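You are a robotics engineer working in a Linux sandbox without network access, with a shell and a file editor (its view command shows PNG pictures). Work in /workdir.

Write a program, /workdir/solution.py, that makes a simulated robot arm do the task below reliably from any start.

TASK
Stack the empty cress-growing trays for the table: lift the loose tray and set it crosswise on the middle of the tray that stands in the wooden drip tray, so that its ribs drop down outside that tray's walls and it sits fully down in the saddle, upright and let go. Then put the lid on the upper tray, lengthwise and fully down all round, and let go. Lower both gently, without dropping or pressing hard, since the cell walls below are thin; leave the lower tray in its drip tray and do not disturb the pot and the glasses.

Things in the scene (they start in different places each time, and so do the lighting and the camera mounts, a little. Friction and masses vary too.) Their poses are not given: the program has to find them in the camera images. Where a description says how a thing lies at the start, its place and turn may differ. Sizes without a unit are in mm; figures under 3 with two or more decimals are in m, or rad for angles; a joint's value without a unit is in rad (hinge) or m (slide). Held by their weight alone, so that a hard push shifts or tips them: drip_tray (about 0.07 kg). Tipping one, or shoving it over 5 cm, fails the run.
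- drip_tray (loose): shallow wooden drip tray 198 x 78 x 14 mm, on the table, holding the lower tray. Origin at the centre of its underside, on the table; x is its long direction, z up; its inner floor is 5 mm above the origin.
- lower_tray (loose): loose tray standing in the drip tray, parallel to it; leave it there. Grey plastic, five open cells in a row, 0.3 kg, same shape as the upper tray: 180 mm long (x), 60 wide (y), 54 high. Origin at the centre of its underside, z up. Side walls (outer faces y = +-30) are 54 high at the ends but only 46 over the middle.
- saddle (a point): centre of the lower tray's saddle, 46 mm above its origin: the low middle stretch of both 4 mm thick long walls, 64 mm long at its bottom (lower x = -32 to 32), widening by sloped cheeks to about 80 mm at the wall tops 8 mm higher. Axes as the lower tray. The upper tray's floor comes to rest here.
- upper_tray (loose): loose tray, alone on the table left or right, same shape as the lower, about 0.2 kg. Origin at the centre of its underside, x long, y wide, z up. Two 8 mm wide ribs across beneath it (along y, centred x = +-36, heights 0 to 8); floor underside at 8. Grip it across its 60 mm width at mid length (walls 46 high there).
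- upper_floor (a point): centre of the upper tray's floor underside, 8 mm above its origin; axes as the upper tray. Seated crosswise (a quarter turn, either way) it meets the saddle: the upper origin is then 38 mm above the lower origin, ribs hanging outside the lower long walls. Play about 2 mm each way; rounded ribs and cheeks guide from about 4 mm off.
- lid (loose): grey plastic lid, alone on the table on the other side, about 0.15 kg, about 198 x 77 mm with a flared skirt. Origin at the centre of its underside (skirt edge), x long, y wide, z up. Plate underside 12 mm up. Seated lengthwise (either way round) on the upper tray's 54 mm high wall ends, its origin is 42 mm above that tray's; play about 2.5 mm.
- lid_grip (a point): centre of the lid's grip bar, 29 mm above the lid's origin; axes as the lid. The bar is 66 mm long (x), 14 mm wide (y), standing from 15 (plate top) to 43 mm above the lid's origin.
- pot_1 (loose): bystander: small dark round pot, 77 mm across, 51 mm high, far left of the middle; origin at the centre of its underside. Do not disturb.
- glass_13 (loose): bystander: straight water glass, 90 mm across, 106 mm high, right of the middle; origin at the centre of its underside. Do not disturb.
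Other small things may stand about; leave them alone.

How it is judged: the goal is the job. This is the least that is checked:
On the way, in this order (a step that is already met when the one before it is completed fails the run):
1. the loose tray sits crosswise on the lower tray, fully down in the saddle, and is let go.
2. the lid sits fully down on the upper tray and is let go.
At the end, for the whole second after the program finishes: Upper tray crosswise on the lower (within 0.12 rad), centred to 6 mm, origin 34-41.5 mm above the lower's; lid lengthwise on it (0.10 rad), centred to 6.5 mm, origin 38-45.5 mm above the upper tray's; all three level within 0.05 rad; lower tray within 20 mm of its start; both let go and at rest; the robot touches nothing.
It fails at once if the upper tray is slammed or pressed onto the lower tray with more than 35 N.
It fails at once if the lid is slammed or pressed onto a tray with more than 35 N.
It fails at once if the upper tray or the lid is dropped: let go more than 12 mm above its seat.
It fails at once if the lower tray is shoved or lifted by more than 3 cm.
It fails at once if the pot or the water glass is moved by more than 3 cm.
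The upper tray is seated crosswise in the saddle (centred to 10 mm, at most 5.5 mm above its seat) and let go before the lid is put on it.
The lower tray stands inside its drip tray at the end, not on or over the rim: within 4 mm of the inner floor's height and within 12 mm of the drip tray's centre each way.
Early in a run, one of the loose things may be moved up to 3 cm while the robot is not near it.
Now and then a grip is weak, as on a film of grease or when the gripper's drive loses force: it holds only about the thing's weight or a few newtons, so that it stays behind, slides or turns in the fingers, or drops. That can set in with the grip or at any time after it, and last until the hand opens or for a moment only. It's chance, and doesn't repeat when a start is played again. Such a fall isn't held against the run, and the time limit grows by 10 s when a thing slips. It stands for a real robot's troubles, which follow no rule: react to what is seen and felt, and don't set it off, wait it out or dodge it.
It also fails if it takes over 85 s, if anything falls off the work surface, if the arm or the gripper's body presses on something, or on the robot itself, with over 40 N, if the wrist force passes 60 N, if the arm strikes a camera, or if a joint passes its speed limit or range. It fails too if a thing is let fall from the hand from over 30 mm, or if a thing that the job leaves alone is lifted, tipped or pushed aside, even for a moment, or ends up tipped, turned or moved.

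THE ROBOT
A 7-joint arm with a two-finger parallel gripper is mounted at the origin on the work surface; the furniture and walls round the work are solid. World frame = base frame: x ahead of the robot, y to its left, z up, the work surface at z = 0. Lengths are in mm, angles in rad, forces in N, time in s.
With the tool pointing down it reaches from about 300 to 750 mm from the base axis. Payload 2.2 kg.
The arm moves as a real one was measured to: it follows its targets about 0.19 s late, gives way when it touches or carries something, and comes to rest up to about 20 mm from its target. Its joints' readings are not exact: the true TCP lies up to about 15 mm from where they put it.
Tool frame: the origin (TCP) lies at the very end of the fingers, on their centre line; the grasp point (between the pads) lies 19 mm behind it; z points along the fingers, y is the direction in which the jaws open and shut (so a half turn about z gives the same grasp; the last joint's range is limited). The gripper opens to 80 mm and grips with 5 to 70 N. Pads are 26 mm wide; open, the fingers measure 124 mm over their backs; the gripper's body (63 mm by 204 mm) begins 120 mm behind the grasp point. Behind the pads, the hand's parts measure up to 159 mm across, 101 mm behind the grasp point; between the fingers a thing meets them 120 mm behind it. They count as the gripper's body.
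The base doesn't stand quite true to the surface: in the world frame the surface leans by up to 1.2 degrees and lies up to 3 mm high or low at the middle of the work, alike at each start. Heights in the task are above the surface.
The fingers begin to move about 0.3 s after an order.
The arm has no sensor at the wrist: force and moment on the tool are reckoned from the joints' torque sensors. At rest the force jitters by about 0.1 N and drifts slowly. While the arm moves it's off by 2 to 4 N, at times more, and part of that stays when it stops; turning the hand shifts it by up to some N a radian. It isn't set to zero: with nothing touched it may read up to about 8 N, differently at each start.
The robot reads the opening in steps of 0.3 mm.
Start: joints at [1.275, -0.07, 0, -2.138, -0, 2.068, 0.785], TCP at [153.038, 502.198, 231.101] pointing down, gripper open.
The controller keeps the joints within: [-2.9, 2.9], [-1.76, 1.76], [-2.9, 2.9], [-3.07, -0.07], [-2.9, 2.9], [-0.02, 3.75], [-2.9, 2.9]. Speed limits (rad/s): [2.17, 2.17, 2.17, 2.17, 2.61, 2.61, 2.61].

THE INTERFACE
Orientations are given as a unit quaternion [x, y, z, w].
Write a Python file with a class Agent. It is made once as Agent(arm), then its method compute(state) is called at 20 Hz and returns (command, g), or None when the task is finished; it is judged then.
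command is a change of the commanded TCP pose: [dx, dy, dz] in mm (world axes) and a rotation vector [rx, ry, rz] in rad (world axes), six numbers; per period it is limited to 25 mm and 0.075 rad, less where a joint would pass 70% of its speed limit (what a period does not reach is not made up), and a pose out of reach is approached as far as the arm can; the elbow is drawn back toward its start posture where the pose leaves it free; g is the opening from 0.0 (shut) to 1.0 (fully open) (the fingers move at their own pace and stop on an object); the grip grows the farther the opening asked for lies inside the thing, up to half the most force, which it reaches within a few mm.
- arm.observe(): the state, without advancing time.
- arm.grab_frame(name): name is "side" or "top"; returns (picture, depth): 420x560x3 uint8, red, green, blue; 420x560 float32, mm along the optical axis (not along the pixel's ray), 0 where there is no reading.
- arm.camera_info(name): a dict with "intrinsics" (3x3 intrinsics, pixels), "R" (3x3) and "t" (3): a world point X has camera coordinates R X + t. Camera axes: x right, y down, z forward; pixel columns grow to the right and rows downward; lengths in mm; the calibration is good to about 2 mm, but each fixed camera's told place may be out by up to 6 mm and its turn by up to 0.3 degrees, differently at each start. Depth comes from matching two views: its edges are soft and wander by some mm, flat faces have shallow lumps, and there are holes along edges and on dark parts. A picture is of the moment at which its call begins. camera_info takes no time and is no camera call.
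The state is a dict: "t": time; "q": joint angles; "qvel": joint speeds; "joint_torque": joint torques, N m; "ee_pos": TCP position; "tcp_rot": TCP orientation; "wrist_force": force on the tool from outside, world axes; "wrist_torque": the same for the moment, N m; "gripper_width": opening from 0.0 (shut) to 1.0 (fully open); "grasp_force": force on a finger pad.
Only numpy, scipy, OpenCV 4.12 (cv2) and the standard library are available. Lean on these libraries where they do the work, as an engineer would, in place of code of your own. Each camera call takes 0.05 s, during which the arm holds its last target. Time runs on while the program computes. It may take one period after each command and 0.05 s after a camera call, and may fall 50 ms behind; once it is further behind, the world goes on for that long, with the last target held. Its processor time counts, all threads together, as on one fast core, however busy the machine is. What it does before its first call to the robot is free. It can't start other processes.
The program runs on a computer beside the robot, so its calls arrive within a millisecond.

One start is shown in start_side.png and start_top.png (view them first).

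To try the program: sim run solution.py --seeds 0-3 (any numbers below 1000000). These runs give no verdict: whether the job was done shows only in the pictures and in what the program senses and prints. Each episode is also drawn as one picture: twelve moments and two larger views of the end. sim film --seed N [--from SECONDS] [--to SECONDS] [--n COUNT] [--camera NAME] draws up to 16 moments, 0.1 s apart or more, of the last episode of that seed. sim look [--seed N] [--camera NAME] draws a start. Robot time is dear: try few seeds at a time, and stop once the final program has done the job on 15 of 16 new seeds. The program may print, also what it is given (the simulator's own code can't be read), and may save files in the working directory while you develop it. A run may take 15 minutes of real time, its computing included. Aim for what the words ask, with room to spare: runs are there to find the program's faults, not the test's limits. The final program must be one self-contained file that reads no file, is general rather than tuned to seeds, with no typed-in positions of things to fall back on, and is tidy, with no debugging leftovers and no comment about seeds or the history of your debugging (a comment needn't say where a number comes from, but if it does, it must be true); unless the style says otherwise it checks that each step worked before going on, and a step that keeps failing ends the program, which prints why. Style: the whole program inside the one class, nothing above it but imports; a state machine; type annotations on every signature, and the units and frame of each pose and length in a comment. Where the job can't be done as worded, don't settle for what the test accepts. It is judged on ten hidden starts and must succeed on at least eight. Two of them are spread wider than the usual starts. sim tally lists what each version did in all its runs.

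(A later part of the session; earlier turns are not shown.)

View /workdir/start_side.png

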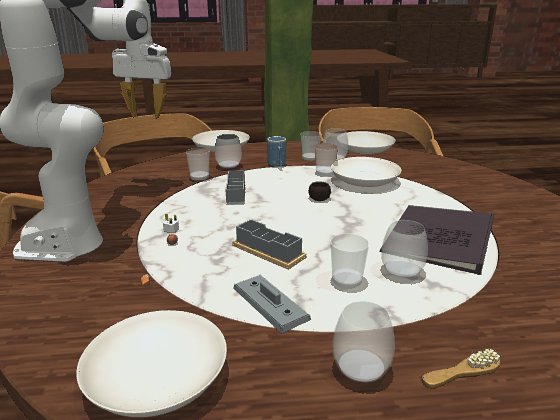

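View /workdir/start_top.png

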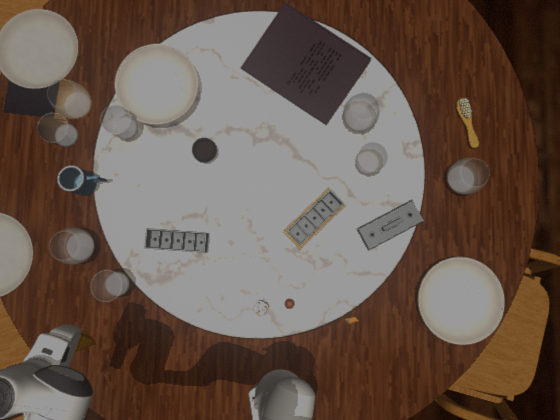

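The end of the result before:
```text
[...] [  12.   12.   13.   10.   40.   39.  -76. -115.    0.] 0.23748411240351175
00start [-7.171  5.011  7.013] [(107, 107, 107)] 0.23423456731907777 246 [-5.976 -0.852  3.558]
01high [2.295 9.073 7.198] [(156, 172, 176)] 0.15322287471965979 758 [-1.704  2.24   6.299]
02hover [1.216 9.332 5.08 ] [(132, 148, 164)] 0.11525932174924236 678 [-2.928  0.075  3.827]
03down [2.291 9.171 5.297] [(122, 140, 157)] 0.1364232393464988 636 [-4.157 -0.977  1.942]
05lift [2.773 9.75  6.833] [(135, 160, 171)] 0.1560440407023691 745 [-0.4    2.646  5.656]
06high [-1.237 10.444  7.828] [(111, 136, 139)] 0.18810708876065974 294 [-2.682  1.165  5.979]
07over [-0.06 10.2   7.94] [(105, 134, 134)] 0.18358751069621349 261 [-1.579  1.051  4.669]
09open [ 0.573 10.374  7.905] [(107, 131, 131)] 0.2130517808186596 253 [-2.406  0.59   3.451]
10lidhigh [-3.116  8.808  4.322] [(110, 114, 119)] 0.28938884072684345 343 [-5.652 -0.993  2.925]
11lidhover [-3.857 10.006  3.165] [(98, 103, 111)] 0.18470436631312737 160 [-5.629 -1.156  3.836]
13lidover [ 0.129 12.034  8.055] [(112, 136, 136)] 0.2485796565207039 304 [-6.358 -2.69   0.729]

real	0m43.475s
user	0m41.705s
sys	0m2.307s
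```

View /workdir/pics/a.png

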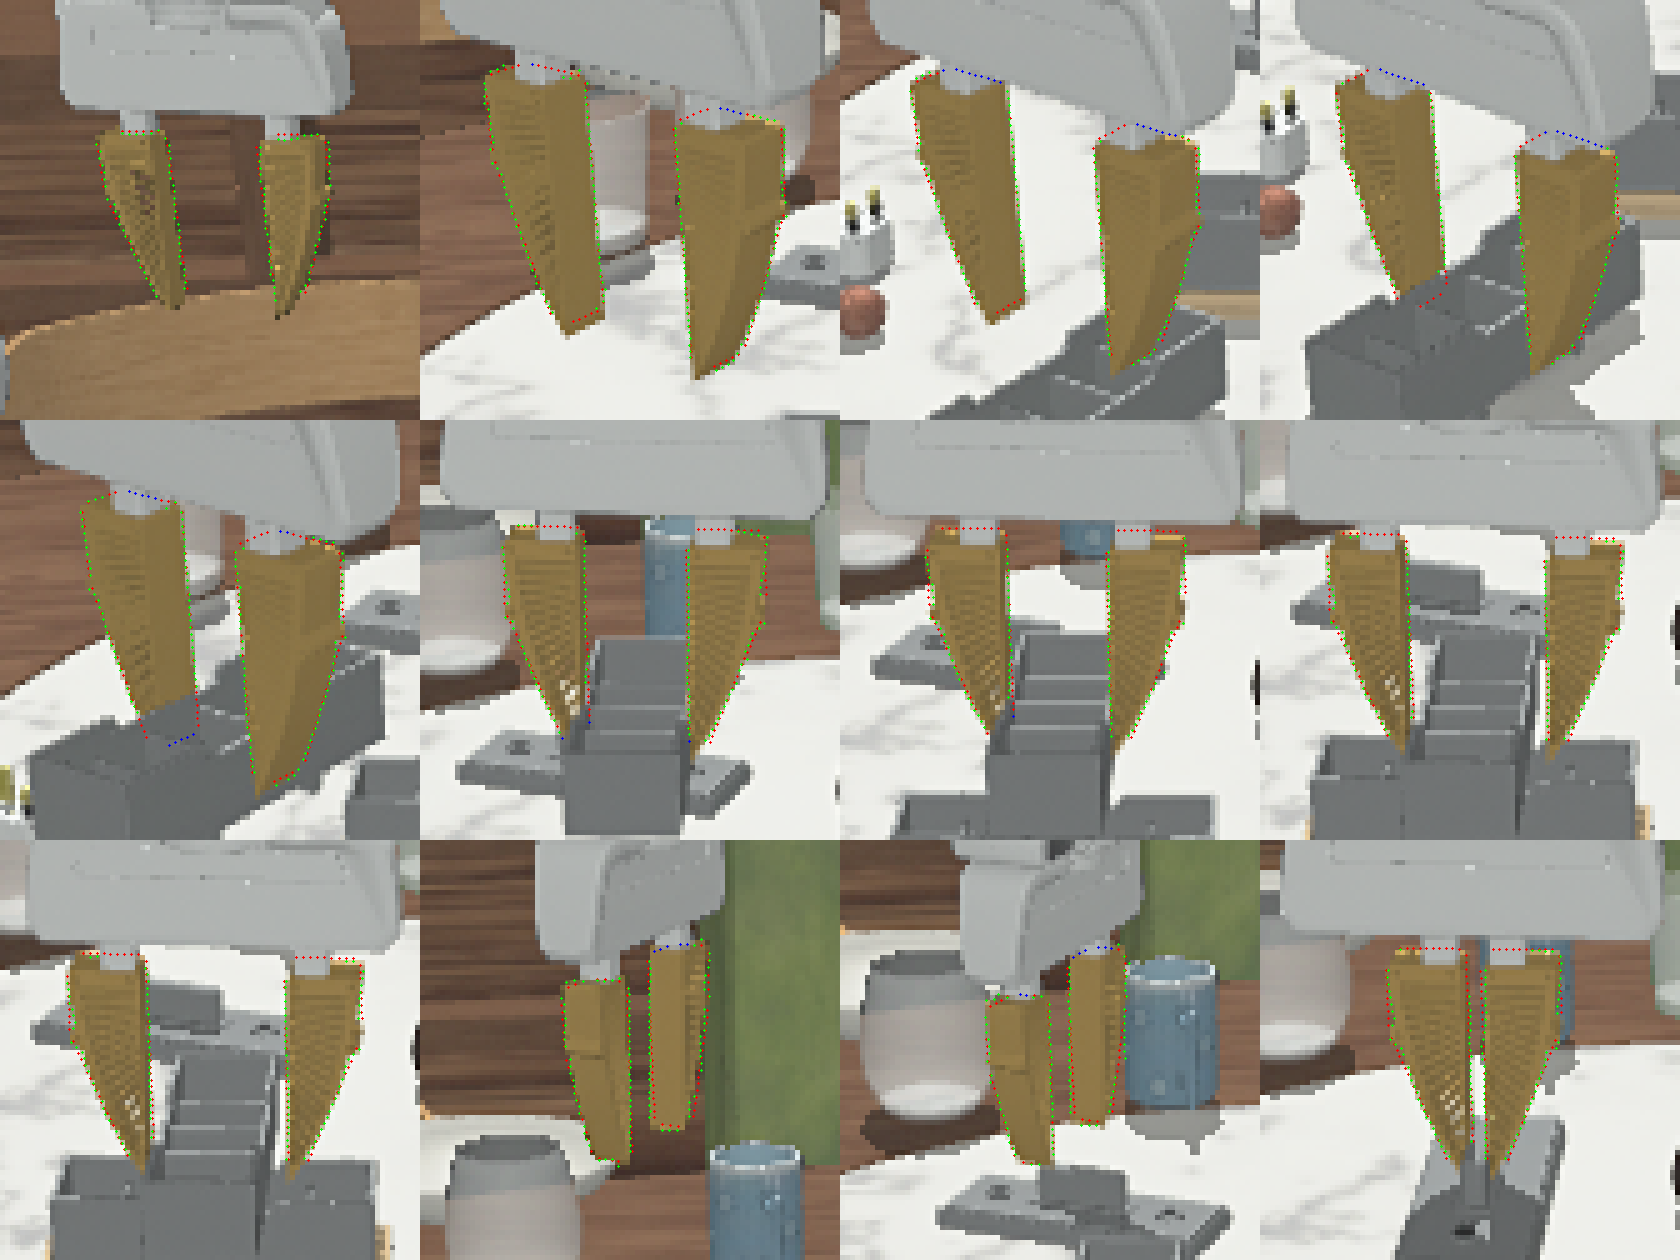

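```bash
cd /workdir; cat > solution.py <<'E'
from collections import deque
from collections.abc import Generator, Sequence
from dataclasses import dataclass
from typing import Any

import cv2
import numpy as np
from scipy.optimize import least_squares
from scipy.spatial import ConvexHull
from scipy.spatial.transform import Rotation


class Agent:
    """Stacks the loose cress tray crosswise on the lower one and puts the lid on it.

    States, run once for the tray and once for the lid:
        survey -> approach -> grasp -> lift -> carry -> seat -> release -> retreat -> survey
    `survey` looks at the table and picks the next job, so a part that was lost or badly
    seated is fetched again. `put_back` returns a part that has slid in the fingers.

    Units: mm, rad, N, s; px in pictures.
    A pose is [x, y, z, a, b, yaw]: a position and intrinsic XYZ Euler angles.
    Frames:
        scene  the world as the top camera sees it; the side camera is registered to it
        arm    the world as the joint readings give it; scene = arm + self.bias
        hand   origin at the TCP, x as the tool's, y along the jaws, z up the fingers
        part   a tray's or the lid's own: origin at the centre of its underside, x long, z up
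    """

    Step = Generator[None, None, str]  # a state: yields once a period, returns the next state
    Solid = list[np.ndarray]  # convex pieces, each as its corners (n, 3) in mm

    @dataclass
    class Part:
        name: str
        solid: list[np.ndarray]  # mm, part frame
        mean_height: float  # mm, of its depth image over its origin
        grip_width: float  # mm
        opening: float  # mm between the pads when reaching round it
        grip_top: float  # mm, part frame: top of what is gripped
        seat_height: float  # mm, its seated origin over that of the part below
        seat_turn: float  # rad, its seated yaw against the part below
        guide_depth: float  # mm over its seat at which it first can touch
        carry_height: float  # mm, its origin over the table while it is carried
        pose: np.ndarray | None = None  # scene frame; None while unknown
        tries: int = 0

    @dataclass
    class View:
        rgb: np.ndarray
        depth: np.ndarray  # mm along the optical axis, 0 where unknown
        nearest: np.ndarray  # mm, least depth round each pixel
        intrinsics: np.ndarray  # px
        extrinsics: np.ndarray  # 4x4, scene to camera, mm
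        bright: float  # length of an RGB vector that only the lit table reaches
        colours: dict[str, np.ndarray]  # unit RGB vector of each material

    @dataclass
    class Fit:
        pose: np.ndarray  # scene frame
        support: float  # share of the visible outline that lies on an edge

    PERIOD = 0.05  # s
    DEADLINE = 83.0  # s
    SLIP_GRACE = 10.0  # s added to the deadline once a part has slipped
    MAX_TRIES = 4
    MAX_OPENING = 80.0  # mm
    GRIP_HEIGHT = 22.0  # mm, part frame: the finger tips' height when gripping
    LOOK_HEIGHT = 95.0  # mm, finger tips over a part's origin while lining up on it
    TRAVEL_HEIGHT = 190.0  # mm, finger tips over the table when the hand is empty
    PARK = (310.0, 0.0, 240.0)  # mm, arm frame: the arm hides little from either camera
    SEAT_FORCE = 7.0  # N
    GOOD_SUPPORT = 0.6
    COLOUR_TOLERANCE = {"plastic": 0.022, "finger": 0.04}  # rad between RGB vectors
    # How far a fit may be expected to move a pose: [mm, mm, mm, rad, rad, rad].
    ON_TABLE = (20.0, 20.0, 0.01, 1e-4, 1e-4, 0.2)
    IN_HAND = (8.0, 8.0, 8.0, 0.02, 0.02, 0.04)
    FREE = (15.0, 15.0, 10.0, 0.05, 0.05, 0.15)
    # Distances (px) at which successive passes of a fit look for edges.
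    NEAR = (4.0, 2.5, 1.5, 1.5)
    FAR = (12.0, 8.0, 5.0, 3.0, 1.5, 1.5)

    def __init__(self, arm: Any) -> None:
        cv2.setNumThreads(1)
        self.arm = arm
        tray = [self._loft((-90, 90, -30, 30, 8), (-90, 90, -30, 30, 46))]
        for s in (1, -1):
            tray.append(self._loft((32 * s, 90 * s, -30, 30, 46), (40 * s, 90 * s, -30, 30, 54)))
            tray.append(self._loft((32 * s, 40 * s, -30, 30, 0), (32 * s, 40 * s, -30, 30, 8)))
        lid = [self._loft((-98.5, 98.5, -38, 38, 0), (-95.5, 95.5, -34.5, 34.5, 14.5)),
               self._loft((-33, 33, -7, 7, 14.5), (-33, 33, -7, 7, 42))]
        shape = dict(solid=tray, mean_height=33, grip_width=60, opening=80, grip_top=46,
                     seat_height=38, seat_turn=np.pi / 2, guide_depth=8, carry_height=130)
        self.lower = self.Part("lower tray", **shape)
        self.upper = self.Part("upper tray", **shape)
        self.lid = self.Part("lid", lid, mean_height=16, grip_width=14, opening=44, grip_top=43,
                             seat_height=42, seat_turn=0, guide_depth=12, carry_height=145)
        self.part, self.base = self.upper, self.lower  # the job: put `part` on `base`

        self.table = np.zeros(3)  # scene frame: z = table @ [x, y, 1], mm
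        self.colours: dict[str, dict[str, np.ndarray]] = {"top": {}, "side": {}}
        self.side_shift = np.eye(4)  # scene frame to the side camera's told world, mm
        self.side_depth_scale = 1.0
        self.bias = np.zeros(6)  # scene pose less arm pose of the hand, mm and rad
        self.in_hand = np.eye(4)  # the held part in the hand frame, mm
        self.picked_at = np.zeros(6)  # arm frame: hand pose at the grasp
        self.holding = False
        self.deadline = self.DEADLINE

        self.sensed: dict[str, Any] = {}
        self.hand = np.zeros(6)  # arm frame: measured hand pose
        self.goal = np.zeros(6)  # arm frame: where the hand should be
        self.sent = np.zeros(6)  # arm frame: sum of the commands so far
        self.recent_goals: deque[np.ndarray] = deque(maxlen=5)  # spans the arm's lag
        self.integral = np.zeros(6)  # mm, rad
        self.feedback = np.zeros(6)  # mm, rad
        self.servo = False
        self.opening = self.MAX_OPENING  # mm

        self.states = {
            "calibrate": self._calibrate, "survey": self._survey, "approach": self._approach,
            "grasp": self._grasp, "lift": self._lift, "carry": self._carry, "seat": self._seat,
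            "put_back": self._put_back, "release": self._release, "retreat": self._retreat}
        self.state = "calibrate"
        self.step = self._calibrate()

    # ------------------------------------------------------------------ state machine

    def compute(self, state: dict[str, Any]) -> tuple[np.ndarray, float] | None:
        self._sense(state)
        if not self.recent_goals:
            self.goal, self.sent = self.hand.copy(), self.hand.copy()
        if self.holding and not self._grips():
            self._enter(self._slipped("has left the fingers", "retreat"))
        if state["t"] > self.deadline:
            self._enter(self._stop(f"out of time in state '{self.state}'"))
        while self.state != "done":
            try:
                next(self.step)
                return self._command(), self.opening / self.MAX_OPENING
            except StopIteration as finished:
                self._enter(finished.value)
        return None

    def _enter(self, state: str) -> None:
        self.state = state
        if state != "done":
            self.step = self.states[state]()

    def _say(self, text: str) -> None:
        print(f"{self.sensed['t']:5.1f} s  {text}")

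    def _stop(self, reason: str) -> str:
        self._say(f"giving up: {reason}")
        return "done"

    def _slipped(self, what: str, next_state: str) -> str:
        self._say(f"the {self.part.name} {what}")
        self.deadline = self.DEADLINE + self.SLIP_GRACE
        self.holding = next_state == "put_back"
        return next_state

    def _calibrate(self) -> Step:
        """Find the table and the three parts from above; register the side camera on them."""
        for _ in range(self.MAX_TRIES):
            top, side = self._look()
            self.table = self._fit_table(top)
            if self._identify(top):
                self._register(side)
                self._find_hand(side)
                return "survey"
            yield from self._wait(0.5)
        return self._stop("cannot find two trays and a lid")

    def _survey(self) -> Step:
        """With the arm out of the way, see how far the stack has got and choose the job."""
        yield from self._rest()
        views = self._look()
        self._track_base(views, self.lower, 0.0)
        lid_found = self._find(views, self.lid)
        covered = lid_found and self.part is self.lid and self._misfit(self.lid)[0] < 60
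        if not covered and not self._find(views, self.upper):
            return self._stop("cannot find the upper tray standing upright")
        if not covered and not self._is_seated(self.upper):
            self.part, self.base = self.upper, self.lower
        elif not lid_found:
            return self._stop("cannot find the lid lying upright")
        elif not self._is_seated(self.lid):
            self.part, self.base = self.lid, self.upper
        else:
            self._say("finished: tray and lid are seated")
            return "done"
        self.part.tries += 1
        if self.part.tries > self.MAX_TRIES:
            return self._stop(f"the {self.part.name} is not seated after {self.MAX_TRIES} tries")
        return "approach"

    def _approach(self) -> Step:
        """Hover over the part; measure it and the fingers in the same pictures."""
        self.opening = self.part.opening
        hover = self._hand_for(self.part.pose, self._grip(self.LOOK_HEIGHT))
        yield from self._travel(self._raised(hover, self.TRAVEL_HEIGHT))
        for _ in range(3):
            yield from self._move(hover, 170)
            yield from self._rest()
            views = self._look()
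            if not self._find_hand(views[1]):
                self._say("cannot make out the fingers; keeping their last measured offset")
            fit = self._refit(views, self.part, self.part.pose)
            if fit.support < self.GOOD_SUPPORT:
                break
            self.part.pose = fit.pose
            hover = self._hand_for(fit.pose, self._grip(self.LOOK_HEIGHT))
            if np.linalg.norm((hover - self.hand)[:2]) < 15:
                return "grasp"
        self._say(f"the {self.part.name} is not where it was")
        return "retreat"

    def _grasp(self) -> Step:
        """Lower the fingers round the part and close them."""
        part = self.part
        yield from self._descend(self._hand_for(part.pose, self._grip(part.grip_top + 8)), 50, 2.0)
        target = self._hand_for(part.pose, self._grip(self.GRIP_HEIGHT))
        if not (yield from self._descend(target, 35, 3.0)):
            if self.hand[2] > target[2] + 8:
                self._say(f"a finger met something on its way round the {part.name}")
                return "retreat"
            yield from self._move(self.hand + [0, 0, 3, 0, 0, 0], 30)
        self.servo = False
        self.opening = max(part.grip_width - 15, 0)
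        yield from self._await_fingers()
        if not self._grips():
            self._say(f"missed the {part.name}")
            return "release"
        self.holding = True
        self.picked_at = self.hand.copy()
        self.in_hand = self._relative(self.hand + self.bias, part.pose)
        return "lift"

    def _lift(self) -> Step:
        """Raise the part a little and check that it comes along."""
        yield from self._move(self.goal + [0, 0, 22, 0, 0, 0], 60)
        yield from self._rest()
        views = self._look()
        if not self._measure_held(views, 6.0, 0.08):
            return self._slipped("does not follow the hand", "put_back")
        self._track_base(views, self.base, 1.5)
        return "carry"

    def _carry(self) -> Step:
        """Bring the part over its seat and measure it there, where the arm's error counts."""
        seat = self._seat_pose(self.part, self.base)
        over = self._hand_for(self._raised(seat, self.part.carry_height), self.in_hand)
        yield from self._move(np.r_[self.goal[:2], over[2], self.goal[3:]], 200)
        yield from self._travel(over)
        yield from self._rest()
        views = self._look()
        if not self._measure_held(views, 14.0, 0.15):
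            return self._slipped("has shifted in the fingers", "put_back")
        self._track_base(views, self.base, 4.0)
        return "seat"

    def _seat(self) -> Step:
        """Lower the part until it is felt to rest; it must then be at its seat's height."""
        part = self.part
        for _ in range(3):
            target = self._hand_for(self._seat_pose(part, self.base), self.in_hand)
            up = np.array([0, 0, 1.0, 0, 0, 0])
            free = yield from self._descend(target + up * (part.guide_depth + 14), 45, 5.0)
            if free:
                free = yield from self._descend(target + up * (part.guide_depth + 2), 14, 0.8)
            if free:
                yield from self._press(target[2] - 6)
            gap = self.hand[2] - target[2]
            self._say(f"the {part.name} rests {gap:+.1f} mm from its seat's height")
            if gap < 3.5:
                return "release"
            self._unload()
            yield from self._move(self.goal + up * 35, 80)
            yield from self._rest()
            views = self._look()
            if not self._measure_held(views, 14.0, 0.15):
                return self._slipped("has shifted in the fingers", "put_back")
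            self._track_base(views, self.base, 2.0)
        self._say(f"the {part.name} does not go down into its seat")
        return "put_back"

    def _put_back(self) -> Step:
        """Set the part down where it was picked up, for a fresh grip."""
        if np.linalg.norm((self.goal - self.picked_at)[:2]) > 20:
            height = self.part.carry_height + self.GRIP_HEIGHT
            yield from self._move(self._raised(self.goal, height), 150)
            yield from self._travel(self._raised(self.picked_at, height))
        above = self.picked_at + [0, 0, 15, 0, 0, 0]
        if self.goal[2] > above[2]:
            yield from self._descend(above, 60, 10.0)
        yield from self._press(self.picked_at[2])
        return "release"

    def _release(self) -> Step:
        """Let go and draw the fingers straight up, clear of the part."""
        if self.holding:
            self.part.pose = self._held_pose()
        self.holding = False
        self._unload()
        self.opening = self.part.opening
        yield from self._await_fingers()
        yield from self._move(self.goal + [0, 0, 36, 0, 0, 0], 60)
        return "retreat"

    def _retreat(self) -> Step:
        """Rise and draw back toward the base, so that the cameras see the table."""
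        self._unload()
        yield from self._move(self._raised(self.goal, self.TRAVEL_HEIGHT), 200)
        yaw = np.clip(self.goal[5], -0.9, 0.9) if self.goal[5] < 2 else 2.5
        yield from self._travel(np.r_[self.PARK, 0, 0, yaw])
        return "survey"

    # ------------------------------------------------------------------ the job's geometry

    def _grips(self) -> bool:
        width = self.sensed["gripper_width"] * self.MAX_OPENING
        return -8 < width - self.part.grip_width < 6

    def _grip(self, height: float) -> np.ndarray:
        """A part in the hand frame (4x4) with the finger tips `height` mm over its origin."""
        return self._matrix(np.array([0, 0, -height, 0, 0, 0]))

    def _held_pose(self) -> np.ndarray:
        """Scene pose at which the held part is expected."""
        return self._pose(self._matrix(self.hand + self.bias) @ self.in_hand)

    def _hand_for(self, pose: np.ndarray, in_hand: np.ndarray) -> np.ndarray:
        """Arm-frame hand pose that has a part at scene pose `pose`, either way round.

        The way round is the one that takes the least turning within the last joint's range.
        """
        options = []
        for half_turns in (0, 1):
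            part = self._matrix(pose + [0, 0, 0, 0, 0, np.pi * half_turns])
            hand = self._pose(part @ np.linalg.inv(in_hand)) - self.bias
            mid_range = np.arctan2(hand[1], hand[0]) + np.pi / 4  # yaw with the last joint at 0
            last_joint = self._wrap(hand[5] - mid_range)
            hand[5] = mid_range + last_joint
            options.append((abs(last_joint) > 2.45, abs(hand[5] - self.goal[5]), half_turns, hand))
        return min(options)[-1]

    def _seat_pose(self, part: Part, base: Part) -> np.ndarray:
        """Scene pose of `part` when seated on `base`."""
        seat = np.array([0, 0, part.seat_height, 0, 0, part.seat_turn])
        return self._pose(self._matrix(base.pose) @ self._matrix(seat))

    def _misfit(self, part: Part) -> np.ndarray:
        """How a part lies against its seat: [sideways mm, upward mm, tilt rad, turn rad]."""
        seat = self._seat_pose(part, self.lower if part is self.upper else self.upper)
        error = self._pose(self._relative(seat, part.pose))
        return np.array([np.hypot(*error[:2]), error[2], np.hypot(*error[3:5]),
                         abs(self._wrap(2 * error[5]) / 2)])

    def _is_seated(self, part: Part) -> bool:
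        misfit = self._misfit(part)
        if misfit[0] < 60:
            self._say("the {} is off its seat by {:.1f} mm sideways, {:+.1f} mm up, {:.3f} rad "
                      "of tilt and {:.3f} rad of turn".format(part.name, *misfit))
        if not np.all(misfit < [5.0, 3.5, 0.045, 0.09]):
            return False
        # A seated part's height and tilt are known better from its seat than from a picture.
        part.pose[2:5] = self._seat_pose(part, self.lower if part is self.upper else self.upper)[2:5]
        return True

    def _on_table(self, x: float, y: float, yaw: float, height: float = 0.0) -> np.ndarray:
        """Scene pose of a part level with the table and `height` mm over it."""
        return np.array([x, y, self.table @ [x, y, 1] + height, self.table[1], -self.table[0], yaw])

    def _raised(self, pose: np.ndarray, height: float) -> np.ndarray:
        """`pose` moved straight up or down to `height` mm over the table."""
        return np.r_[pose[:2], self._on_table(*pose[:2], 0, height)[2], pose[3:]]

    # ------------------------------------------------------------------ motion

    def _sense(self, state: dict[str, Any]) -> None:
        self.sensed = state
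        turn = Rotation.from_quat(state["tcp_rot"]) * Rotation.from_euler("x", np.pi)
        self.hand = np.r_[state["ee_pos"], turn.as_euler("XYZ")]
        self.hand[5] = self.goal[5] + self._wrap(self.hand[5] - self.goal[5])

    def _command(self) -> np.ndarray:
        """This period's command: the goal, plus PI feedback against joint friction and sag."""
        self.recent_goals.append(self.goal.copy())
        if self.servo:
            limit = np.array([6, 6, 6, 0.03, 0.03, 0.03])  # mm, rad
            error = np.clip(self.recent_goals[0] - self.hand, -limit, limit)
            self.integral = np.clip(self.integral + 0.15 * error, -4 * limit, 4 * limit)
            self.feedback = self.integral + 0.6 * error
        wanted = self.goal + self.feedback
        turn = Rotation.from_euler("XYZ", wanted[3:]) * Rotation.from_euler("XYZ", self.sent[3:]).inv()
        command = np.r_[wanted[:3] - self.sent[:3], turn.as_rotvec()]
        self.sent = wanted
        return command

    def _wait(self, seconds: float) -> Generator[None, None, None]:
        for _ in range(round(seconds / self.PERIOD)):
            yield

    def _rest(self) -> Generator[None, None, None]:
        """Hold the command until the hand stands still."""
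        self.servo = False
        trail: deque[np.ndarray] = deque(maxlen=4)
        for _ in range(30):
            trail.append(self.hand[:3])
            if len(trail) == trail.maxlen and np.ptp(trail, axis=0).max() < 0.5:
                return
            yield

    def _await_fingers(self) -> Generator[None, None, None]:
        """Wait until the fingers have set off and stopped again."""
        yield from self._wait(0.45)
        for _ in range(25):
            width = self.sensed["gripper_width"]
            yield from self._wait(0.1)
            if abs(self.sensed["gripper_width"] - width) < 0.008:
                return

    def _unload(self) -> None:
        """Take the hand's present pose for the goal, which ends any pressing."""
        self.goal = self.hand.copy()
        self.recent_goals.clear()
        self.recent_goals.append(self.goal.copy())
        self.feedback = self.integral.copy()

    def _profile(self, seconds: float) -> np.ndarray:
        """Smooth progress from 0 to 1, a value per period, peaking at 1 / `seconds` per s."""
        count = int(max(seconds * np.pi / 2, 0.4) / self.PERIOD)
        return (1 - np.cos(np.linspace(0, np.pi, count + 1)[1:])) / 2

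    def _move(self, target: np.ndarray, speed: float) -> Generator[None, None, None]:
        """Straight move to an arm-frame hand pose at up to `speed` mm/s."""
        start, way = self.goal.copy(), target - self.goal
        self.servo = speed <= 80
        for share in self._profile(max(np.linalg.norm(way[:3]) / speed, np.abs(way[3:]).max() / 1.2)):
            self.goal = start + share * way
            yield

    def _travel(self, target: np.ndarray) -> Generator[None, None, None]:
        """Fast move to an arm-frame hand pose, on an arc round the robot's base."""
        start, end = (np.r_[np.hypot(*p[:2]), np.arctan2(p[1], p[0]), p[2:]] for p in (self.goal, target))
        way = end - start
        length = np.linalg.norm([way[0], way[1] * max(start[0], end[0]), way[2]])  # mm
        turning = max(abs(way[1]), abs(way[5]), abs(way[5] - way[1]))  # rad
        self.servo = False
        for share in self._profile(max(length / 420, turning / 1.3)):
            radius, bearing, *rest = start + share * way
            self.goal = np.r_[radius * np.cos(bearing), radius * np.sin(bearing), rest]
            yield

    def _descend(self, target: np.ndarray, speed: float, slack: float) -> Generator[None, None, bool]:
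        """Go down to an arm-frame hand pose at `speed` mm/s; False if something is met.

        The hand lines up on the way, and slows near the end while over `slack` mm off line.
        """
        self.servo = True
        forces: deque[float] = deque(maxlen=20)  # N
        rate = np.array([2.0, 2.0, 0, 0.015, 0.015, 0.015])  # mm, rad a period
        while self.goal[2] > target[2]:
            forces.append(self.sensed["wrist_force"][2])
            if forces[-1] - np.percentile(forces, 25) > 5:
                self.servo = False
                return False
            off_line = np.linalg.norm((target - self.hand)[:2]) > slack
            slow = off_line and self.goal[2] - target[2] < 0.5 * speed
            rate[2] = (0.2 if slow else 1.0) * speed * self.PERIOD
            self.goal = self.goal + np.clip(target - self.goal, -rate, rate)
            self.goal[2] = max(self.goal[2] - 1e-6, target[2])
            yield
        return True

    def _press(self, floor: float) -> Generator[None, None, None]:
        """Creep down without feedback, so that the part's guides can steer the yielding arm.

        Ends when SEAT_FORCE is borne for a moment or the TCP reaches `floor` (mm, arm frame).
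        """
        self.servo = False
        unloaded = self.sensed["wrist_force"][2]
        borne = 0
        while borne < 6 and self.hand[2] > floor and self.hand[2] - self.goal[2] < 25:
            if self.sensed["wrist_force"][2] - unloaded > self.SEAT_FORCE:
                borne += 1
            else:
                self.goal[2] -= 14 * self.PERIOD
            yield

    # ------------------------------------------------------------------ finding things

    def _look(self) -> list[View]:
        """The top and the side view, each the mean of two frames."""
        frames: dict[str, list[tuple[np.ndarray, np.ndarray]]] = {"top": [], "side": []}
        for name in frames:
            frames[name].append(self.arm.grab_frame(name))
        self._sense(self.arm.observe())
        views = []
        for name, taken in frames.items():
            pictures, depths = zip(*taken, self.arm.grab_frame(name))
            rgb = np.mean(pictures, axis=0, dtype=np.float32)
            depth = np.sum(depths, axis=0) / np.maximum(np.count_nonzero(depths, axis=0), 1)
            info = self.arm.camera_info(name)
            extrinsics = np.vstack([np.c_[info["R"], info["t"]], [0, 0, 0, 1]])
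            if name == "side":
                extrinsics, depth = extrinsics @ self.side_shift, depth * self.side_depth_scale
            depth = depth.astype(np.float32)
            nearest = cv2.erode(np.where(depth > 0, depth, np.float32(1e4)), np.ones((3, 3)))
            bright = 0.85 * np.percentile(np.linalg.norm(rgb[140:280:2, 140:420:2], axis=2), 75)
            views.append(self.View(rgb, depth, nearest, np.array(info["intrinsics"]), extrinsics,
                                   bright, self.colours[name]))
        return views

    def _fit_table(self, top: View) -> np.ndarray:
        """The table's plane in the scene frame, from the depth within the arm's reach."""
        points = self._cloud(top)[::3, ::3][top.depth[::3, ::3] > 0]
        points = points[(np.hypot(points[:, 0] - 520, points[:, 1]) < 420) & (np.abs(points[:, 2]) < 35)]
        design = np.c_[points[:, :2], np.ones(len(points))]
        flat = np.ones(len(points), bool)
        for tolerance in (15, 10, 7, 6, 6):  # mm
            plane = np.linalg.lstsq(design[flat], points[flat, 2], rcond=None)[0]
            flat = np.abs(design @ plane - points[:, 2]) < tolerance
        return plane

    def _candidates(self, top: View) -> list[np.ndarray]:
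        """Rough scene poses of the upper faces of grey, raised oblongs of the parts' size."""
        cloud = self._cloud(top)
        height = cloud[..., 2] - cloud[..., :2] @ self.table[:2] - self.table[2]
        height = cv2.medianBlur(np.where(top.depth > 0, height, 20).astype(np.float32), 3)
        red, green, blue = cv2.split(cv2.blur(top.rgb, (2, 2)) + 1)
        grey = (np.abs(np.log(blue / red)) < 0.2) & (np.abs(np.log(green / red)) < 0.12)
        mask = grey & (np.linalg.norm(top.rgb, axis=2) < top.bright) & (height > 7) & (height < 135)

        cell = 5.0  # mm
        x, y = np.meshgrid(np.arange(180, 900, cell), np.arange(-620, 620, cell))
        pixels = self._project(top, np.stack([x, y, np.full_like(x, 25)], axis=-1))
        plan = self._sample(cv2.blur(mask.astype(np.float32), (2, 2)), pixels)
        u, v = np.meshgrid(*[np.arange(-130, 131, cell)] * 2)
        yaws = np.linspace(0, np.pi, 24, endpoint=False)
        scores = []
        for yaw in yaws:
            along = np.abs(u * np.cos(yaw) + v * np.sin(yaw))
            across = np.abs(v * np.cos(yaw) - u * np.sin(yaw))
            inside = (along < 92) & (across < 32)
            ring = (along < 115) & (across < 55) & ((along > 98) | (across > 38))
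            scores.append(cv2.filter2D(plan, -1, inside / inside.sum() - 0.7 * ring / ring.sum()))
        best, best_yaw = np.max(scores, axis=0), yaws[np.argmax(scores, axis=0)]

        found = []
        while len(found) < 6 and best.max() > 0.4:
            peak = np.unravel_index(best.argmax(), best.shape)
            best[np.hypot(x - x[peak], y - y[peak]) < 55] = 0
            yaw = best_yaw[peak]
            pixels = self._project(top, self._apply(
                self._matrix(np.array([x[peak], y[peak], 25, 0, 0, yaw])), self._footprint(0)))
            heights = self._sample(height, pixels)
            ray_point = self._sample(cloud.astype(np.float32), pixels)
            centre = np.median(ray_point[:, :2] + ray_point[::-1, :2], axis=0) / 2
            pose = self._on_table(*centre, yaw, np.median(heights))
            slope = np.polyfit(self._footprint(0)[:, 0], heights, 1)[0]
            pose[3:5] += np.arctan(slope) * np.array([np.sin(yaw), -np.cos(yaw)])
            found.append(pose)
        return found

    def _identify(self, top: View) -> bool:
        """Tell the two trays and the lid apart among the candidates and set their poses."""
        candidates = self._candidates(top)
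        if len(candidates) < 3:
            return False
        top.colours["plastic"] = self._colour(top, candidates[:3], 0)
        trays, lids = [], []
        for rough in candidates:
            start = self._on_table(*rough[:2], rough[5])
            tray, lid = (self._fit([top], part.solid, start, self.ON_TABLE, (6.0, *self.NEAR))
                         for part in (self.upper, self.lid))
            if max(tray.support, lid.support) > self.GOOD_SUPPORT:
                (trays if tray.support > lid.support else lids).append(max(tray, lid, key=self._support))
        if len(trays) < 2 or not lids:
            return False
        trays = sorted(trays, key=self._support)[-2:]
        wooden = [self._wood_round(top, tray.pose) for tray in trays]
        lower, upper = trays if wooden[0] > wooden[1] else trays[::-1]
        start = lower.pose + [0, 0, 5, 0, 0, 0]  # mm: the drip tray's floor
        self.lower.pose = self._fit([top], self.lower.solid, start, self.ON_TABLE, self.NEAR).pose
        self.upper.pose, self.lid.pose = upper.pose, max(lids, key=self._support).pose
        return True

    def _wood_round(self, top: View, pose: np.ndarray) -> float:
        """Share of a tray's surround that has the drip tray's light wood colour."""
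        rim = np.array([[x, y, 14] for x in range(-90, 91, 10) for y in (-36, 36)])  # mm, part frame
        red, green, blue = self._sample(top.rgb, self._project(top, self._apply(self._matrix(pose), rim))).T
        return float(np.mean((blue < 0.78 * red) & (green > 0.68 * red)))

    def _register(self, side: View) -> None:
        """Correct the side camera's place, turn and depth scale to agree with the top camera."""
        parts = (self.lower, self.upper, self.lid)
        side.colours["plastic"] = self._colour(side, [part.pose for part in parts], 14)
        eye = np.r_[np.linalg.inv(side.extrinsics)[:3, 3], 0, 0, 0]  # scene pose
        scene = [self._apply(self._matrix(part.pose), piece) - eye[:3]
                 for part in parts for piece in part.solid]
        fit = self._fit([side], scene, eye, (8, 8, 8, 0.008, 0.008, 0.008), (7.0, *self.NEAR))
        self.side_shift = self._matrix(fit.pose) @ np.linalg.inv(self._matrix(eye))
        side.extrinsics = side.extrinsics @ self.side_shift

        points = np.array([self._on_table(x, y, 0)[:3] for x in range(350, 700, 15)
                           for y in range(-350, 350, 15)])
        seen = self._sample(side.depth, self._project(side, points))
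        ratio = self._apply(side.extrinsics, points)[:, 2] / np.maximum(seen, 1)
        self.side_depth_scale = float(np.median(ratio[np.abs(ratio - 1) < 0.025]))
        side.depth *= self.side_depth_scale

    def _find_hand(self, side: View) -> bool:
        """Measure self.bias from the yellow fingers' outline and depth in the side view."""
        pose, fingers = self.hand + self.bias, self._fingers()
        local = self._apply(np.linalg.inv(self._matrix(pose)), self._cloud(side))
        red, green, blue = cv2.split(side.rgb)
        yellow = (blue < 0.5 * red) & (green > 0.68 * red) & (green < 0.92 * red)
        yellow &= np.all(np.abs(local - [0, 0, 60]) < [50, 105, 85], axis=2)
        rows, columns = np.nonzero(cv2.erode(yellow.astype(np.uint8), np.ones((5, 5))))
        if len(rows) < 30:
            return False
        colour = np.median(side.rgb[rows, columns], axis=0)
        side.colours["finger"] = colour / np.linalg.norm(colour)
        eye = np.linalg.inv(side.extrinsics)[:3, 3]
        for reaches in ((7.0, 4.0, 2.5, 1.5), (1.5,)):
            fit = self._fit([side], fingers, pose, (10, 10, 10, 1e-4, 1e-4, 1e-4), reaches, material="finger")
            pose = fit.pose
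            stretch = side.depth[rows, columns] / self._ray_depth(side, fingers, pose, np.c_[columns, rows])
            if np.count_nonzero(stretch) < 20:
                return False
            pose[:3] = eye + (pose[:3] - eye) * np.median(stretch[stretch > 0])
        if fit.support < 0.35 or np.linalg.norm((pose - self.hand)[:3]) > 35:
            return False
        self.bias[:3] = (pose - self.hand)[:3]
        return True

    def _find(self, views: list[View], part: Part) -> bool:
        """Update a loose part's pose, searching the table if it is not where it was left."""
        best = self._refit(views, part, part.pose)
        if best.support < 0.75:
            for face in self._candidates(views[0]):
                if np.linalg.norm((face - self.lower.pose)[:2]) < 10 > 0 and face[2] < self.lower.pose[2] + 45:
                    continue
                for start in (self._on_table(*face[:2], face[5]), face - [0, 0, part.mean_height, 0, 0, 0]):
                    best = max(best, self._refit(views, part, start), key=self._support)
        if best.support < self.GOOD_SUPPORT:
            return False
        part.pose = best.pose
        return True

    def _refit(self, views: list[View], part: Part, start: np.ndarray) -> Fit:
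        """Fit a standing part near scene pose `start`, looking farther if that fails."""
        flat = part is self.lower or start[2] < self._raised(start, 3)[2]
        if flat and part is not self.lower:
            start = self._on_table(*start[:2], start[5])
        spread, others = self.ON_TABLE if flat else self.FREE, self._others(part)
        fit = self._fit(views, part.solid, start, spread, self.NEAR, others)
        if fit.support < 0.8:
            fit = max(fit, self._fit(views, part.solid, start, spread, self.FAR, others), key=self._support)
        return fit

    def _track_base(self, views: list[View], base: Part, least_shift: float) -> None:
        """Follow the lower tray, and what sits on it, if it has moved over `least_shift` mm."""
        fit = self._refit(views, self.lower, self.lower.pose)
        shift = np.linalg.norm((fit.pose - self.lower.pose) * [1, 1, 0, 0, 0, 90])  # mm at its ends
        if fit.support < self.GOOD_SUPPORT or shift < least_shift:
            return
        if self.base is self.upper:
            self.upper.pose = self._pose(self._matrix(fit.pose) @ self._relative(self.lower.pose, self.upper.pose))
        self.lower.pose = fit.pose

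    def _measure_held(self, views: list[View], most_shift: float, most_tilt: float) -> bool:
        """Update self.in_hand; False if the part has slid or tilted too far (mm, rad) for that."""
        expected, others = self._held_pose(), self._others(self.part)
        fit = self._fit(views, self.part.solid, expected, self.IN_HAND, (6.0, *self.NEAR), others)
        if fit.support < 0.8:
            fit = max(fit, self._fit(views, self.part.solid, expected, self.FREE, self.FAR, others), key=self._support)
        self.part.pose = fit.pose
        self.in_hand = self._relative(self.hand + self.bias, fit.pose)
        grip = self._pose(self.in_hand)
        return bool(fit.support > self.GOOD_SUPPORT and expected[2] - fit.pose[2] < most_shift
                    and np.hypot(*grip[3:5]) < most_tilt)

    def _others(self, part: Part) -> Solid:
        """What may hide or blend with a part's outline: scene-frame pieces."""
        placed = [(other.solid, other.pose) for other in (self.lower, self.upper, self.lid) if other is not part]
        placed.append((self._fingers(), self.hand + self.bias))
        return [self._apply(self._matrix(pose), piece) for solid, pose in placed for piece in solid]

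    def _fingers(self) -> Solid:
        """The two fingers at their present opening, in the hand frame."""
        pad = self.sensed["gripper_width"] * self.MAX_OPENING / 2
        sections = ((4, 0), (22, 38), (40, 80), (39, 119))  # mm: thickness, height over the tip
        return [self._loft(*[(-12.5, 12.5, s * pad, s * (pad + thickness), z) for thickness, z in sections])
                for s in (1, -1)]

    # ------------------------------------------------------------------ outline fitting

    def _fit(self, views: list[View], solid: Solid, start: np.ndarray, spread: Sequence[float],
             reaches: Sequence[float], others: Sequence[np.ndarray] = (), material: str = "plastic") -> Fit:
        """Move a solid from scene pose `start` until its outline lies on the pictures' edges."""
        covers = [[ConvexHull(self._project(view, piece)) for piece in others] for view in views]
        matches: list[tuple[Agent.View, np.ndarray, np.ndarray, np.ndarray]] = []

        def misses(change: np.ndarray) -> np.ndarray:
            matrix = self._matrix(start + change * spread)
            return np.concatenate([np.sum(self._project(view, self._apply(matrix, points)) * normals, axis=1) - edge
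                                   for view, points, normals, edge in matches])

        def residuals(change: np.ndarray, scale: float) -> np.ndarray:
            miss = misses(change)
            return np.r_[miss / np.sqrt(1 + (miss / scale) ** 2), change]

        change = np.zeros(6)  # in units of `spread`
        visible_count = 0
        for reach in reaches:
            matrix = self._matrix(start + change * spread)
            matches.clear()
            visible_count = 0
            for view, cover in zip(views, covers):
                points, normals = self._outline(view, solid, matrix)
                placed = self._apply(matrix, points)
                pixels = self._project(view, placed)
                nearest = np.minimum(self._sample(view.nearest, pixels + normals),
                                     self._sample(view.nearest, pixels - normals))
                visible = nearest > self._apply(view.extrinsics, placed)[:, 2] - 45
                visible &= ~self._within(pixels, cover, 2.0)
                edges = pixels + self._edge_offsets(view, pixels, normals, material, reach)[:, None] * normals
                used = visible & np.isfinite(edges[:, 0]) & ~self._within(edges, cover, 1.5)
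                matches.append((view, points[used], normals[used], np.sum(edges * normals, axis=1)[used]))
                visible_count += np.count_nonzero(visible)
            change = least_squares(residuals, change, args=(reach / 3,), method="lm", xtol=1e-3, ftol=1e-3).x
        return self.Fit(start + change * spread,
                        np.count_nonzero(np.abs(misses(change)) < 0.75) / max(visible_count, 30))

    def _outline(self, view: View, solid: Solid, matrix: np.ndarray) -> tuple[np.ndarray, np.ndarray]:
        """Points (mm, the solid's frame) along its silhouette, and their outward image normals."""
        hulls = [ConvexHull(self._project(view, self._apply(matrix, piece))) for piece in solid]
        point_runs, normal_runs = [], []
        for piece, hull in zip(solid, hulls):
            for (i, j), line in zip(hull.simplices, hull.equations):
                count = int(np.linalg.norm(hull.points[i] - hull.points[j]) / 1.3)
                if count >= 3:
                    point_runs.append(np.linspace(piece[i], piece[j], count + 1)[1:-1])
                    normal_runs.append(np.tile(line[:2], (count - 1, 1)))
        points, normals = np.vstack(point_runs), np.vstack(normal_runs)
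        pixels = self._project(view, self._apply(matrix, points))
        inner = self._within(pixels + 0.5 * normals, hulls, 0) | self._within(pixels + 2 * normals, hulls, 0)
        return points[~inner], normals[~inner]

    def _edge_offsets(self, view: View, pixels: np.ndarray, normals: np.ndarray, material: str,
                      reach: float) -> np.ndarray:
        """Distance (px, outward; nan if none) from each pixel to where the material ends.

        A colour's part across the material's own RGB vector does not change with shading or
        shadow, and mixes linearly at an edge: the edge is where it is half way.
        """
        colour, tolerance = view.colours[material], self.COLOUR_TOLERANCE[material]
        steps = np.arange(-reach - 1.5, reach + 1.6, 0.25)  # px
        side = 6  # steps from an edge to the pure colour on either side
        rgb = self._sample(view.rgb, pixels[:, None] + steps[:, None] * normals[:, None])
        level = rgb @ colour
        tint = rgb - level[..., None] * colour
        angle = np.linalg.norm(tint, axis=2) / (level + 1)
        own = (angle < tolerance) & (level < view.bright)
        foreign = (angle > 0.8 * tolerance) | (level > view.bright)
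        signal = tint + 0.03 * level[..., None] * colour
        inner, middle, outer = signal[:, :-2 * side], signal[:, side:-side], signal[:, 2 * side:]
        contrast = np.sum((outer - inner) ** 2, axis=2)
        past_half = np.sum((middle - inner) * (outer - inner), axis=2) / (contrast + 1e-6) - 0.5
        valid = own[:, :-2 * side] & foreign[:, 2 * side:] & (contrast > 9)
        before, after = past_half[:, :-1], past_half[:, 1:]
        crossing = valid[:, :-1] & valid[:, 1:] & (before < 0) & (after >= 0)
        offsets = steps[side:-side - 1] + 0.25 * before / np.where(crossing, before - after, 1)
        closest = np.where(crossing, np.abs(offsets), np.inf).argmin(axis=1)
        return np.where(crossing.any(axis=1), offsets[np.arange(len(offsets)), closest], np.nan)

    def _ray_depth(self, view: View, solid: Solid, pose: np.ndarray, pixels: np.ndarray) -> np.ndarray:
        """Depth (mm; inf if missed) at which each pixel's ray meets a solid at a scene pose."""
        rays = np.c_[pixels, np.ones(len(pixels))] @ np.linalg.inv(view.intrinsics).T
        depth = np.full(len(pixels), np.inf)
        for piece in solid:
            planes = ConvexHull(self._apply(view.extrinsics @ self._matrix(pose), piece)).equations
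            slope = rays @ planes[:, :3].T
            enter = np.where(slope < 0, -planes[:, 3] / slope, -np.inf).max(axis=1)
            leave = np.where(slope > 0, -planes[:, 3] / slope, np.inf).min(axis=1)
            depth = np.where(enter < leave, np.minimum(depth, enter), depth)
        return depth

    def _colour(self, view: View, poses: list[np.ndarray], height: float) -> np.ndarray:
        """Unit RGB vector of the parts at scene poses `poses`, `height` mm over their origins."""
        points = np.vstack([self._apply(self._matrix(pose), self._footprint(height)) for pose in poses])
        rgb = self._sample(view.rgb, self._project(view, points)) + 1e-3
        colour = np.median(rgb / np.linalg.norm(rgb, axis=1, keepdims=True), axis=0)
        return colour / np.linalg.norm(colour)

    def _cloud(self, view: View) -> np.ndarray:
        """Scene-frame point (mm) of every pixel."""
        rows, columns = np.indices(view.depth.shape)
        rays = np.stack([columns, rows, np.ones_like(rows)], axis=-1) @ np.linalg.inv(view.intrinsics).T
        return self._apply(np.linalg.inv(view.extrinsics), rays * view.depth[..., None])

    def _project(self, view: View, points: np.ndarray) -> np.ndarray:
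        """Pixels of scene-frame points (mm)."""
        rays = self._apply(view.extrinsics, points) @ view.intrinsics.T
        return rays[..., :2] / rays[..., 2:]

    # ------------------------------------------------------------------ small helpers

    @staticmethod
    def _support(fit: Fit) -> float:
        return fit.support

    @staticmethod
    def _within(pixels: np.ndarray, hulls: list[ConvexHull], margin: float) -> np.ndarray:
        """Which pixels lie in, or within `margin` px of, any of the hulls."""
        inside = np.zeros(len(pixels), bool)
        for hull in hulls:
            inside |= np.max(pixels @ hull.equations[:, :2].T + hull.equations[:, 2], axis=1) < margin
        return inside

    @staticmethod
    def _sample(image: np.ndarray, pixels: np.ndarray) -> np.ndarray:
        """The image's values at sub-pixel places (px)."""
        grid = pixels.astype(np.float32).reshape(len(pixels), -1, 2)
        values = cv2.remap(image, grid, None, cv2.INTER_LINEAR, borderMode=cv2.BORDER_REPLICATE)
        return values.reshape(pixels.shape[:-1] + image.shape[2:])

    @staticmethod
    def _footprint(height: float) -> np.ndarray:
        """A grid of points (mm, part frame) well inside any part's plan."""
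        return np.array([[x, y, height] for x in range(-70, 71, 7) for y in range(-18, 19, 9)], float)

    @staticmethod
    def _loft(*layers: tuple[float, float, float, float, float]) -> np.ndarray:
        """Corners of a convex piece spanning level rectangles (x0, x1, y0, y1, z), mm."""
        return np.array([[x, y, z] for x0, x1, y0, y1, z in layers for x in (x0, x1) for y in (y0, y1)], float)

    @staticmethod
    def _matrix(pose: np.ndarray) -> np.ndarray:
        matrix = np.eye(4)
        matrix[:3, :3], matrix[:3, 3] = Rotation.from_euler("XYZ", pose[3:]).as_matrix(), pose[:3]
        return matrix

    @staticmethod
    def _pose(matrix: np.ndarray) -> np.ndarray:
        return np.r_[matrix[:3, 3], Rotation.from_matrix(matrix[:3, :3]).as_euler("XYZ")]

    def _relative(self, frame: np.ndarray, pose: np.ndarray) -> np.ndarray:
        """`pose` as a 4x4 matrix (mm) in the frame of pose `frame`."""
        return np.linalg.inv(self._matrix(frame)) @ self._matrix(pose)

    @staticmethod
    def _apply(matrix: np.ndarray, points: np.ndarray) -> np.ndarray:
        return points @ matrix[:3, :3].T + matrix[:3, 3]

    @staticmethod
    def _wrap(angle: float) -> float:
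        return (angle + np.pi) % (2 * np.pi) - np.pi
E
cat > dev/offline.py <<'E'
import sys,pickle,time,numpy as np
sys.path.insert(0,'/workdir')
from solution import Agent
np.set_printoptions(precision=3,suppress=True,linewidth=150)
class Arm:
    def __init__(s,d): s.d=d;s.k=0
    def grab_frame(s,n): s.k+=1;return s.d[n][(s.k-1)//2%2]
    def camera_info(s,n): return s.d[n+'_info']
    def observe(s): return s.d['s']
if __name__=='__main__':
  for k in range(4):
    d=pickle.load(open(f'data/cap{k}.pkl','rb'));a=Agent(Arm(d));t=time.process_time()
    f=a._fit
    for i in range(6): a.compute(d['s'])
    print(k,a.state,time.process_time()-t,a.bias[:3],a.side_depth_scale);print(np.array([p.pose for p in(a.lower,a.upper,a.lid)]))
    top,side=a._look(); print([c.round(2) for c in a._candidates(top)]); print([a._wood_round(top,p.pose) for p in (a.lower,a.upper)],[a._refit([top,side],p,p.pose).support for p in(a.lower,a.upper,a.lid)])
    W=a._cloud(top);h=W[...,2]-W[...,:2]@a.table[:2]-a.table[2]
    for p in (a.upper,a.lid):
        L=a._apply(np.linalg.inv(a._matrix(p.pose)),W[(h>75)&(h<150)&(top.depth>0)]);L=L[abs(L[:,0])<20];print('clear',np.sort(abs(L[:,1]))[:3])
    m=(W[...,0]>600)&(W[...,1]<-100)&(W[...,1]>-330)&(top.depth>0);print('glass h',np.sort(h[m&(W[...,0]<720)])[-5],np.sort(h[m&(W[...,0]>740)])[-5])
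E
python3 dev/offline.py
```

```text
0 approach 1.2055124929999999 [-8.335  8.198  3.581] 1.0085874819219205
[[ 677.23   -62.164   11.802   -0.012    0.001    2.572]
 [ 542.496 -272.506    9.547   -0.012    0.001    2.037]
 [ 428.597  313.397    2.463   -0.012    0.001    2.163]]
[array([424.98, 311.06,  19.14,  -0.01,   0.01,   2.23]), array([ 544.88, -279.68,   25.94,    0.02,    0.02,    2.09]), array([679.9 , -64.96,  26.71,  -0.01,   0.01,   2.62]), array([ 514.96, -230.03,   24.65,   -0.1 ,   -0.05,    2.09]), array([ 570.04, -329.99,   24.37,    0.06,    0.04,    2.09]), array([460.18, 266.06,  18.09,   0.14,   0.12,   2.23])]
[1.0, 0.0] [np.float64(0.9645669291338582), np.float64(0.9898648648648649), np.float64(0.9856459330143541)]
clear [166.478 166.556 167.417]
clear [410.349 411.128 412.244]
glass h 89.31549486746576 112.0276689120485
1 approach 1.232576043 [-13.321   6.234  -2.351] 1.0046936346777529
[[ 547.356   66.53     8.395   -0.016    0.003    0.057]
 [ 507.73  -314.135    9.693   -0.016    0.003    0.592]
 [ 528.188  296.718   -0.312   -0.016    0.003    2.502]]
[array([525.64, 291.71,  13.71,  -0.  ,   0.02,   2.49]), array([ 505.05, -320.01,   24.13,   -0.03,    0.03,    0.52]), array([550.03,  65.04,  23.73,  -0.02,   0.  ,   0.  ]), array([480.31, 327.54,  12.95,  -0.13,  -0.15,   2.49]), array([ 649.69, -600.78,   27.94,    0.43,   -0.06,    1.44]), array([571.18, 256.95,  12.77,   0.1 ,   0.15,   2.49])]
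[1.0, 0.0] [np.float64(0.9787985865724381), np.float64(0.9611307420494699), np.float64(1.0)]
clear [230.583 230.914 231.535]
clear [407.549 407.685 409.847]
glass h 93.50647866359554 113.71276349626612
2 approach 1.1245873730000007 [-18.548  17.35   -4.831] 1.0091417005375432
[[ 541.981  -43.506    3.587   -0.01     0.001    0.463]
 [ 495.111  327.068   -5.17    -0.01     0.001    0.823]
 [ 542.194 -368.392    1.896   -0.01     0.001    0.071]]
[array([495.61, 327.69,  11.68,  -0.  ,  -0.01,   0.79]), array([ 540.4 , -366.49,   19.69,   -0.01,   -0.02,    0.13]), array([540.38, -45.25,  19.47,  -0.  ,  -0.01,   0.52]), array([ 595.88, -366.61,   18.7 ,   -0.01,    0.19,    0.  ]), array([ 485.15, -372.04,   16.87,    0.02,   -0.2 ,    0.13]), array([531.12, 373.84,  10.01,  -0.07,   0.05,   0.92])]
[1.0, 0.0] [np.float64(0.9577464788732394), np.float64(0.9594594594594594), np.float64(0.9697986577181208)]
clear [217.835 218.097 218.47 ]
clear [961.464 962.871 963.417]
glass h 86.0871576098809 112.25373459691036
3 approach 1.1427836129999998 [-8.168  9.257 -0.067] 1.00263054771241
[[ 537.686    0.171    8.466   -0.01    -0.       2.983]
 [ 390.71  -180.098    5.269   -0.01    -0.       0.883]
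 [ 529.095  332.914   -0.032   -0.01    -0.       2.657]]
[array([ 389.9 , -185.69,   19.07,   -0.02,    0.01,    0.92]), array([525.77, 332.16,  14.58,  -0.  ,   0.01,   2.62]), array([539.98,  -4.98,  24.45,  -0.01,  -0.01,   3.01]), array([ 354.76, -231.  ,   18.75,    0.06,   -0.05,    0.92]), array([576.39, 302.23,  13.11,   0.08,   0.15,   2.62]), array([475.33, 357.32,  13.81,  -0.09,  -0.15,   2.62])]
[1.0, 0.0] [np.float64(0.9506578947368421), np.float64(0.9928825622775801), np.float64(0.9728506787330317)]
clear []
clear [241.981 244.91  245.601]
glass h 91.35606187357185 112.54158047109102
```

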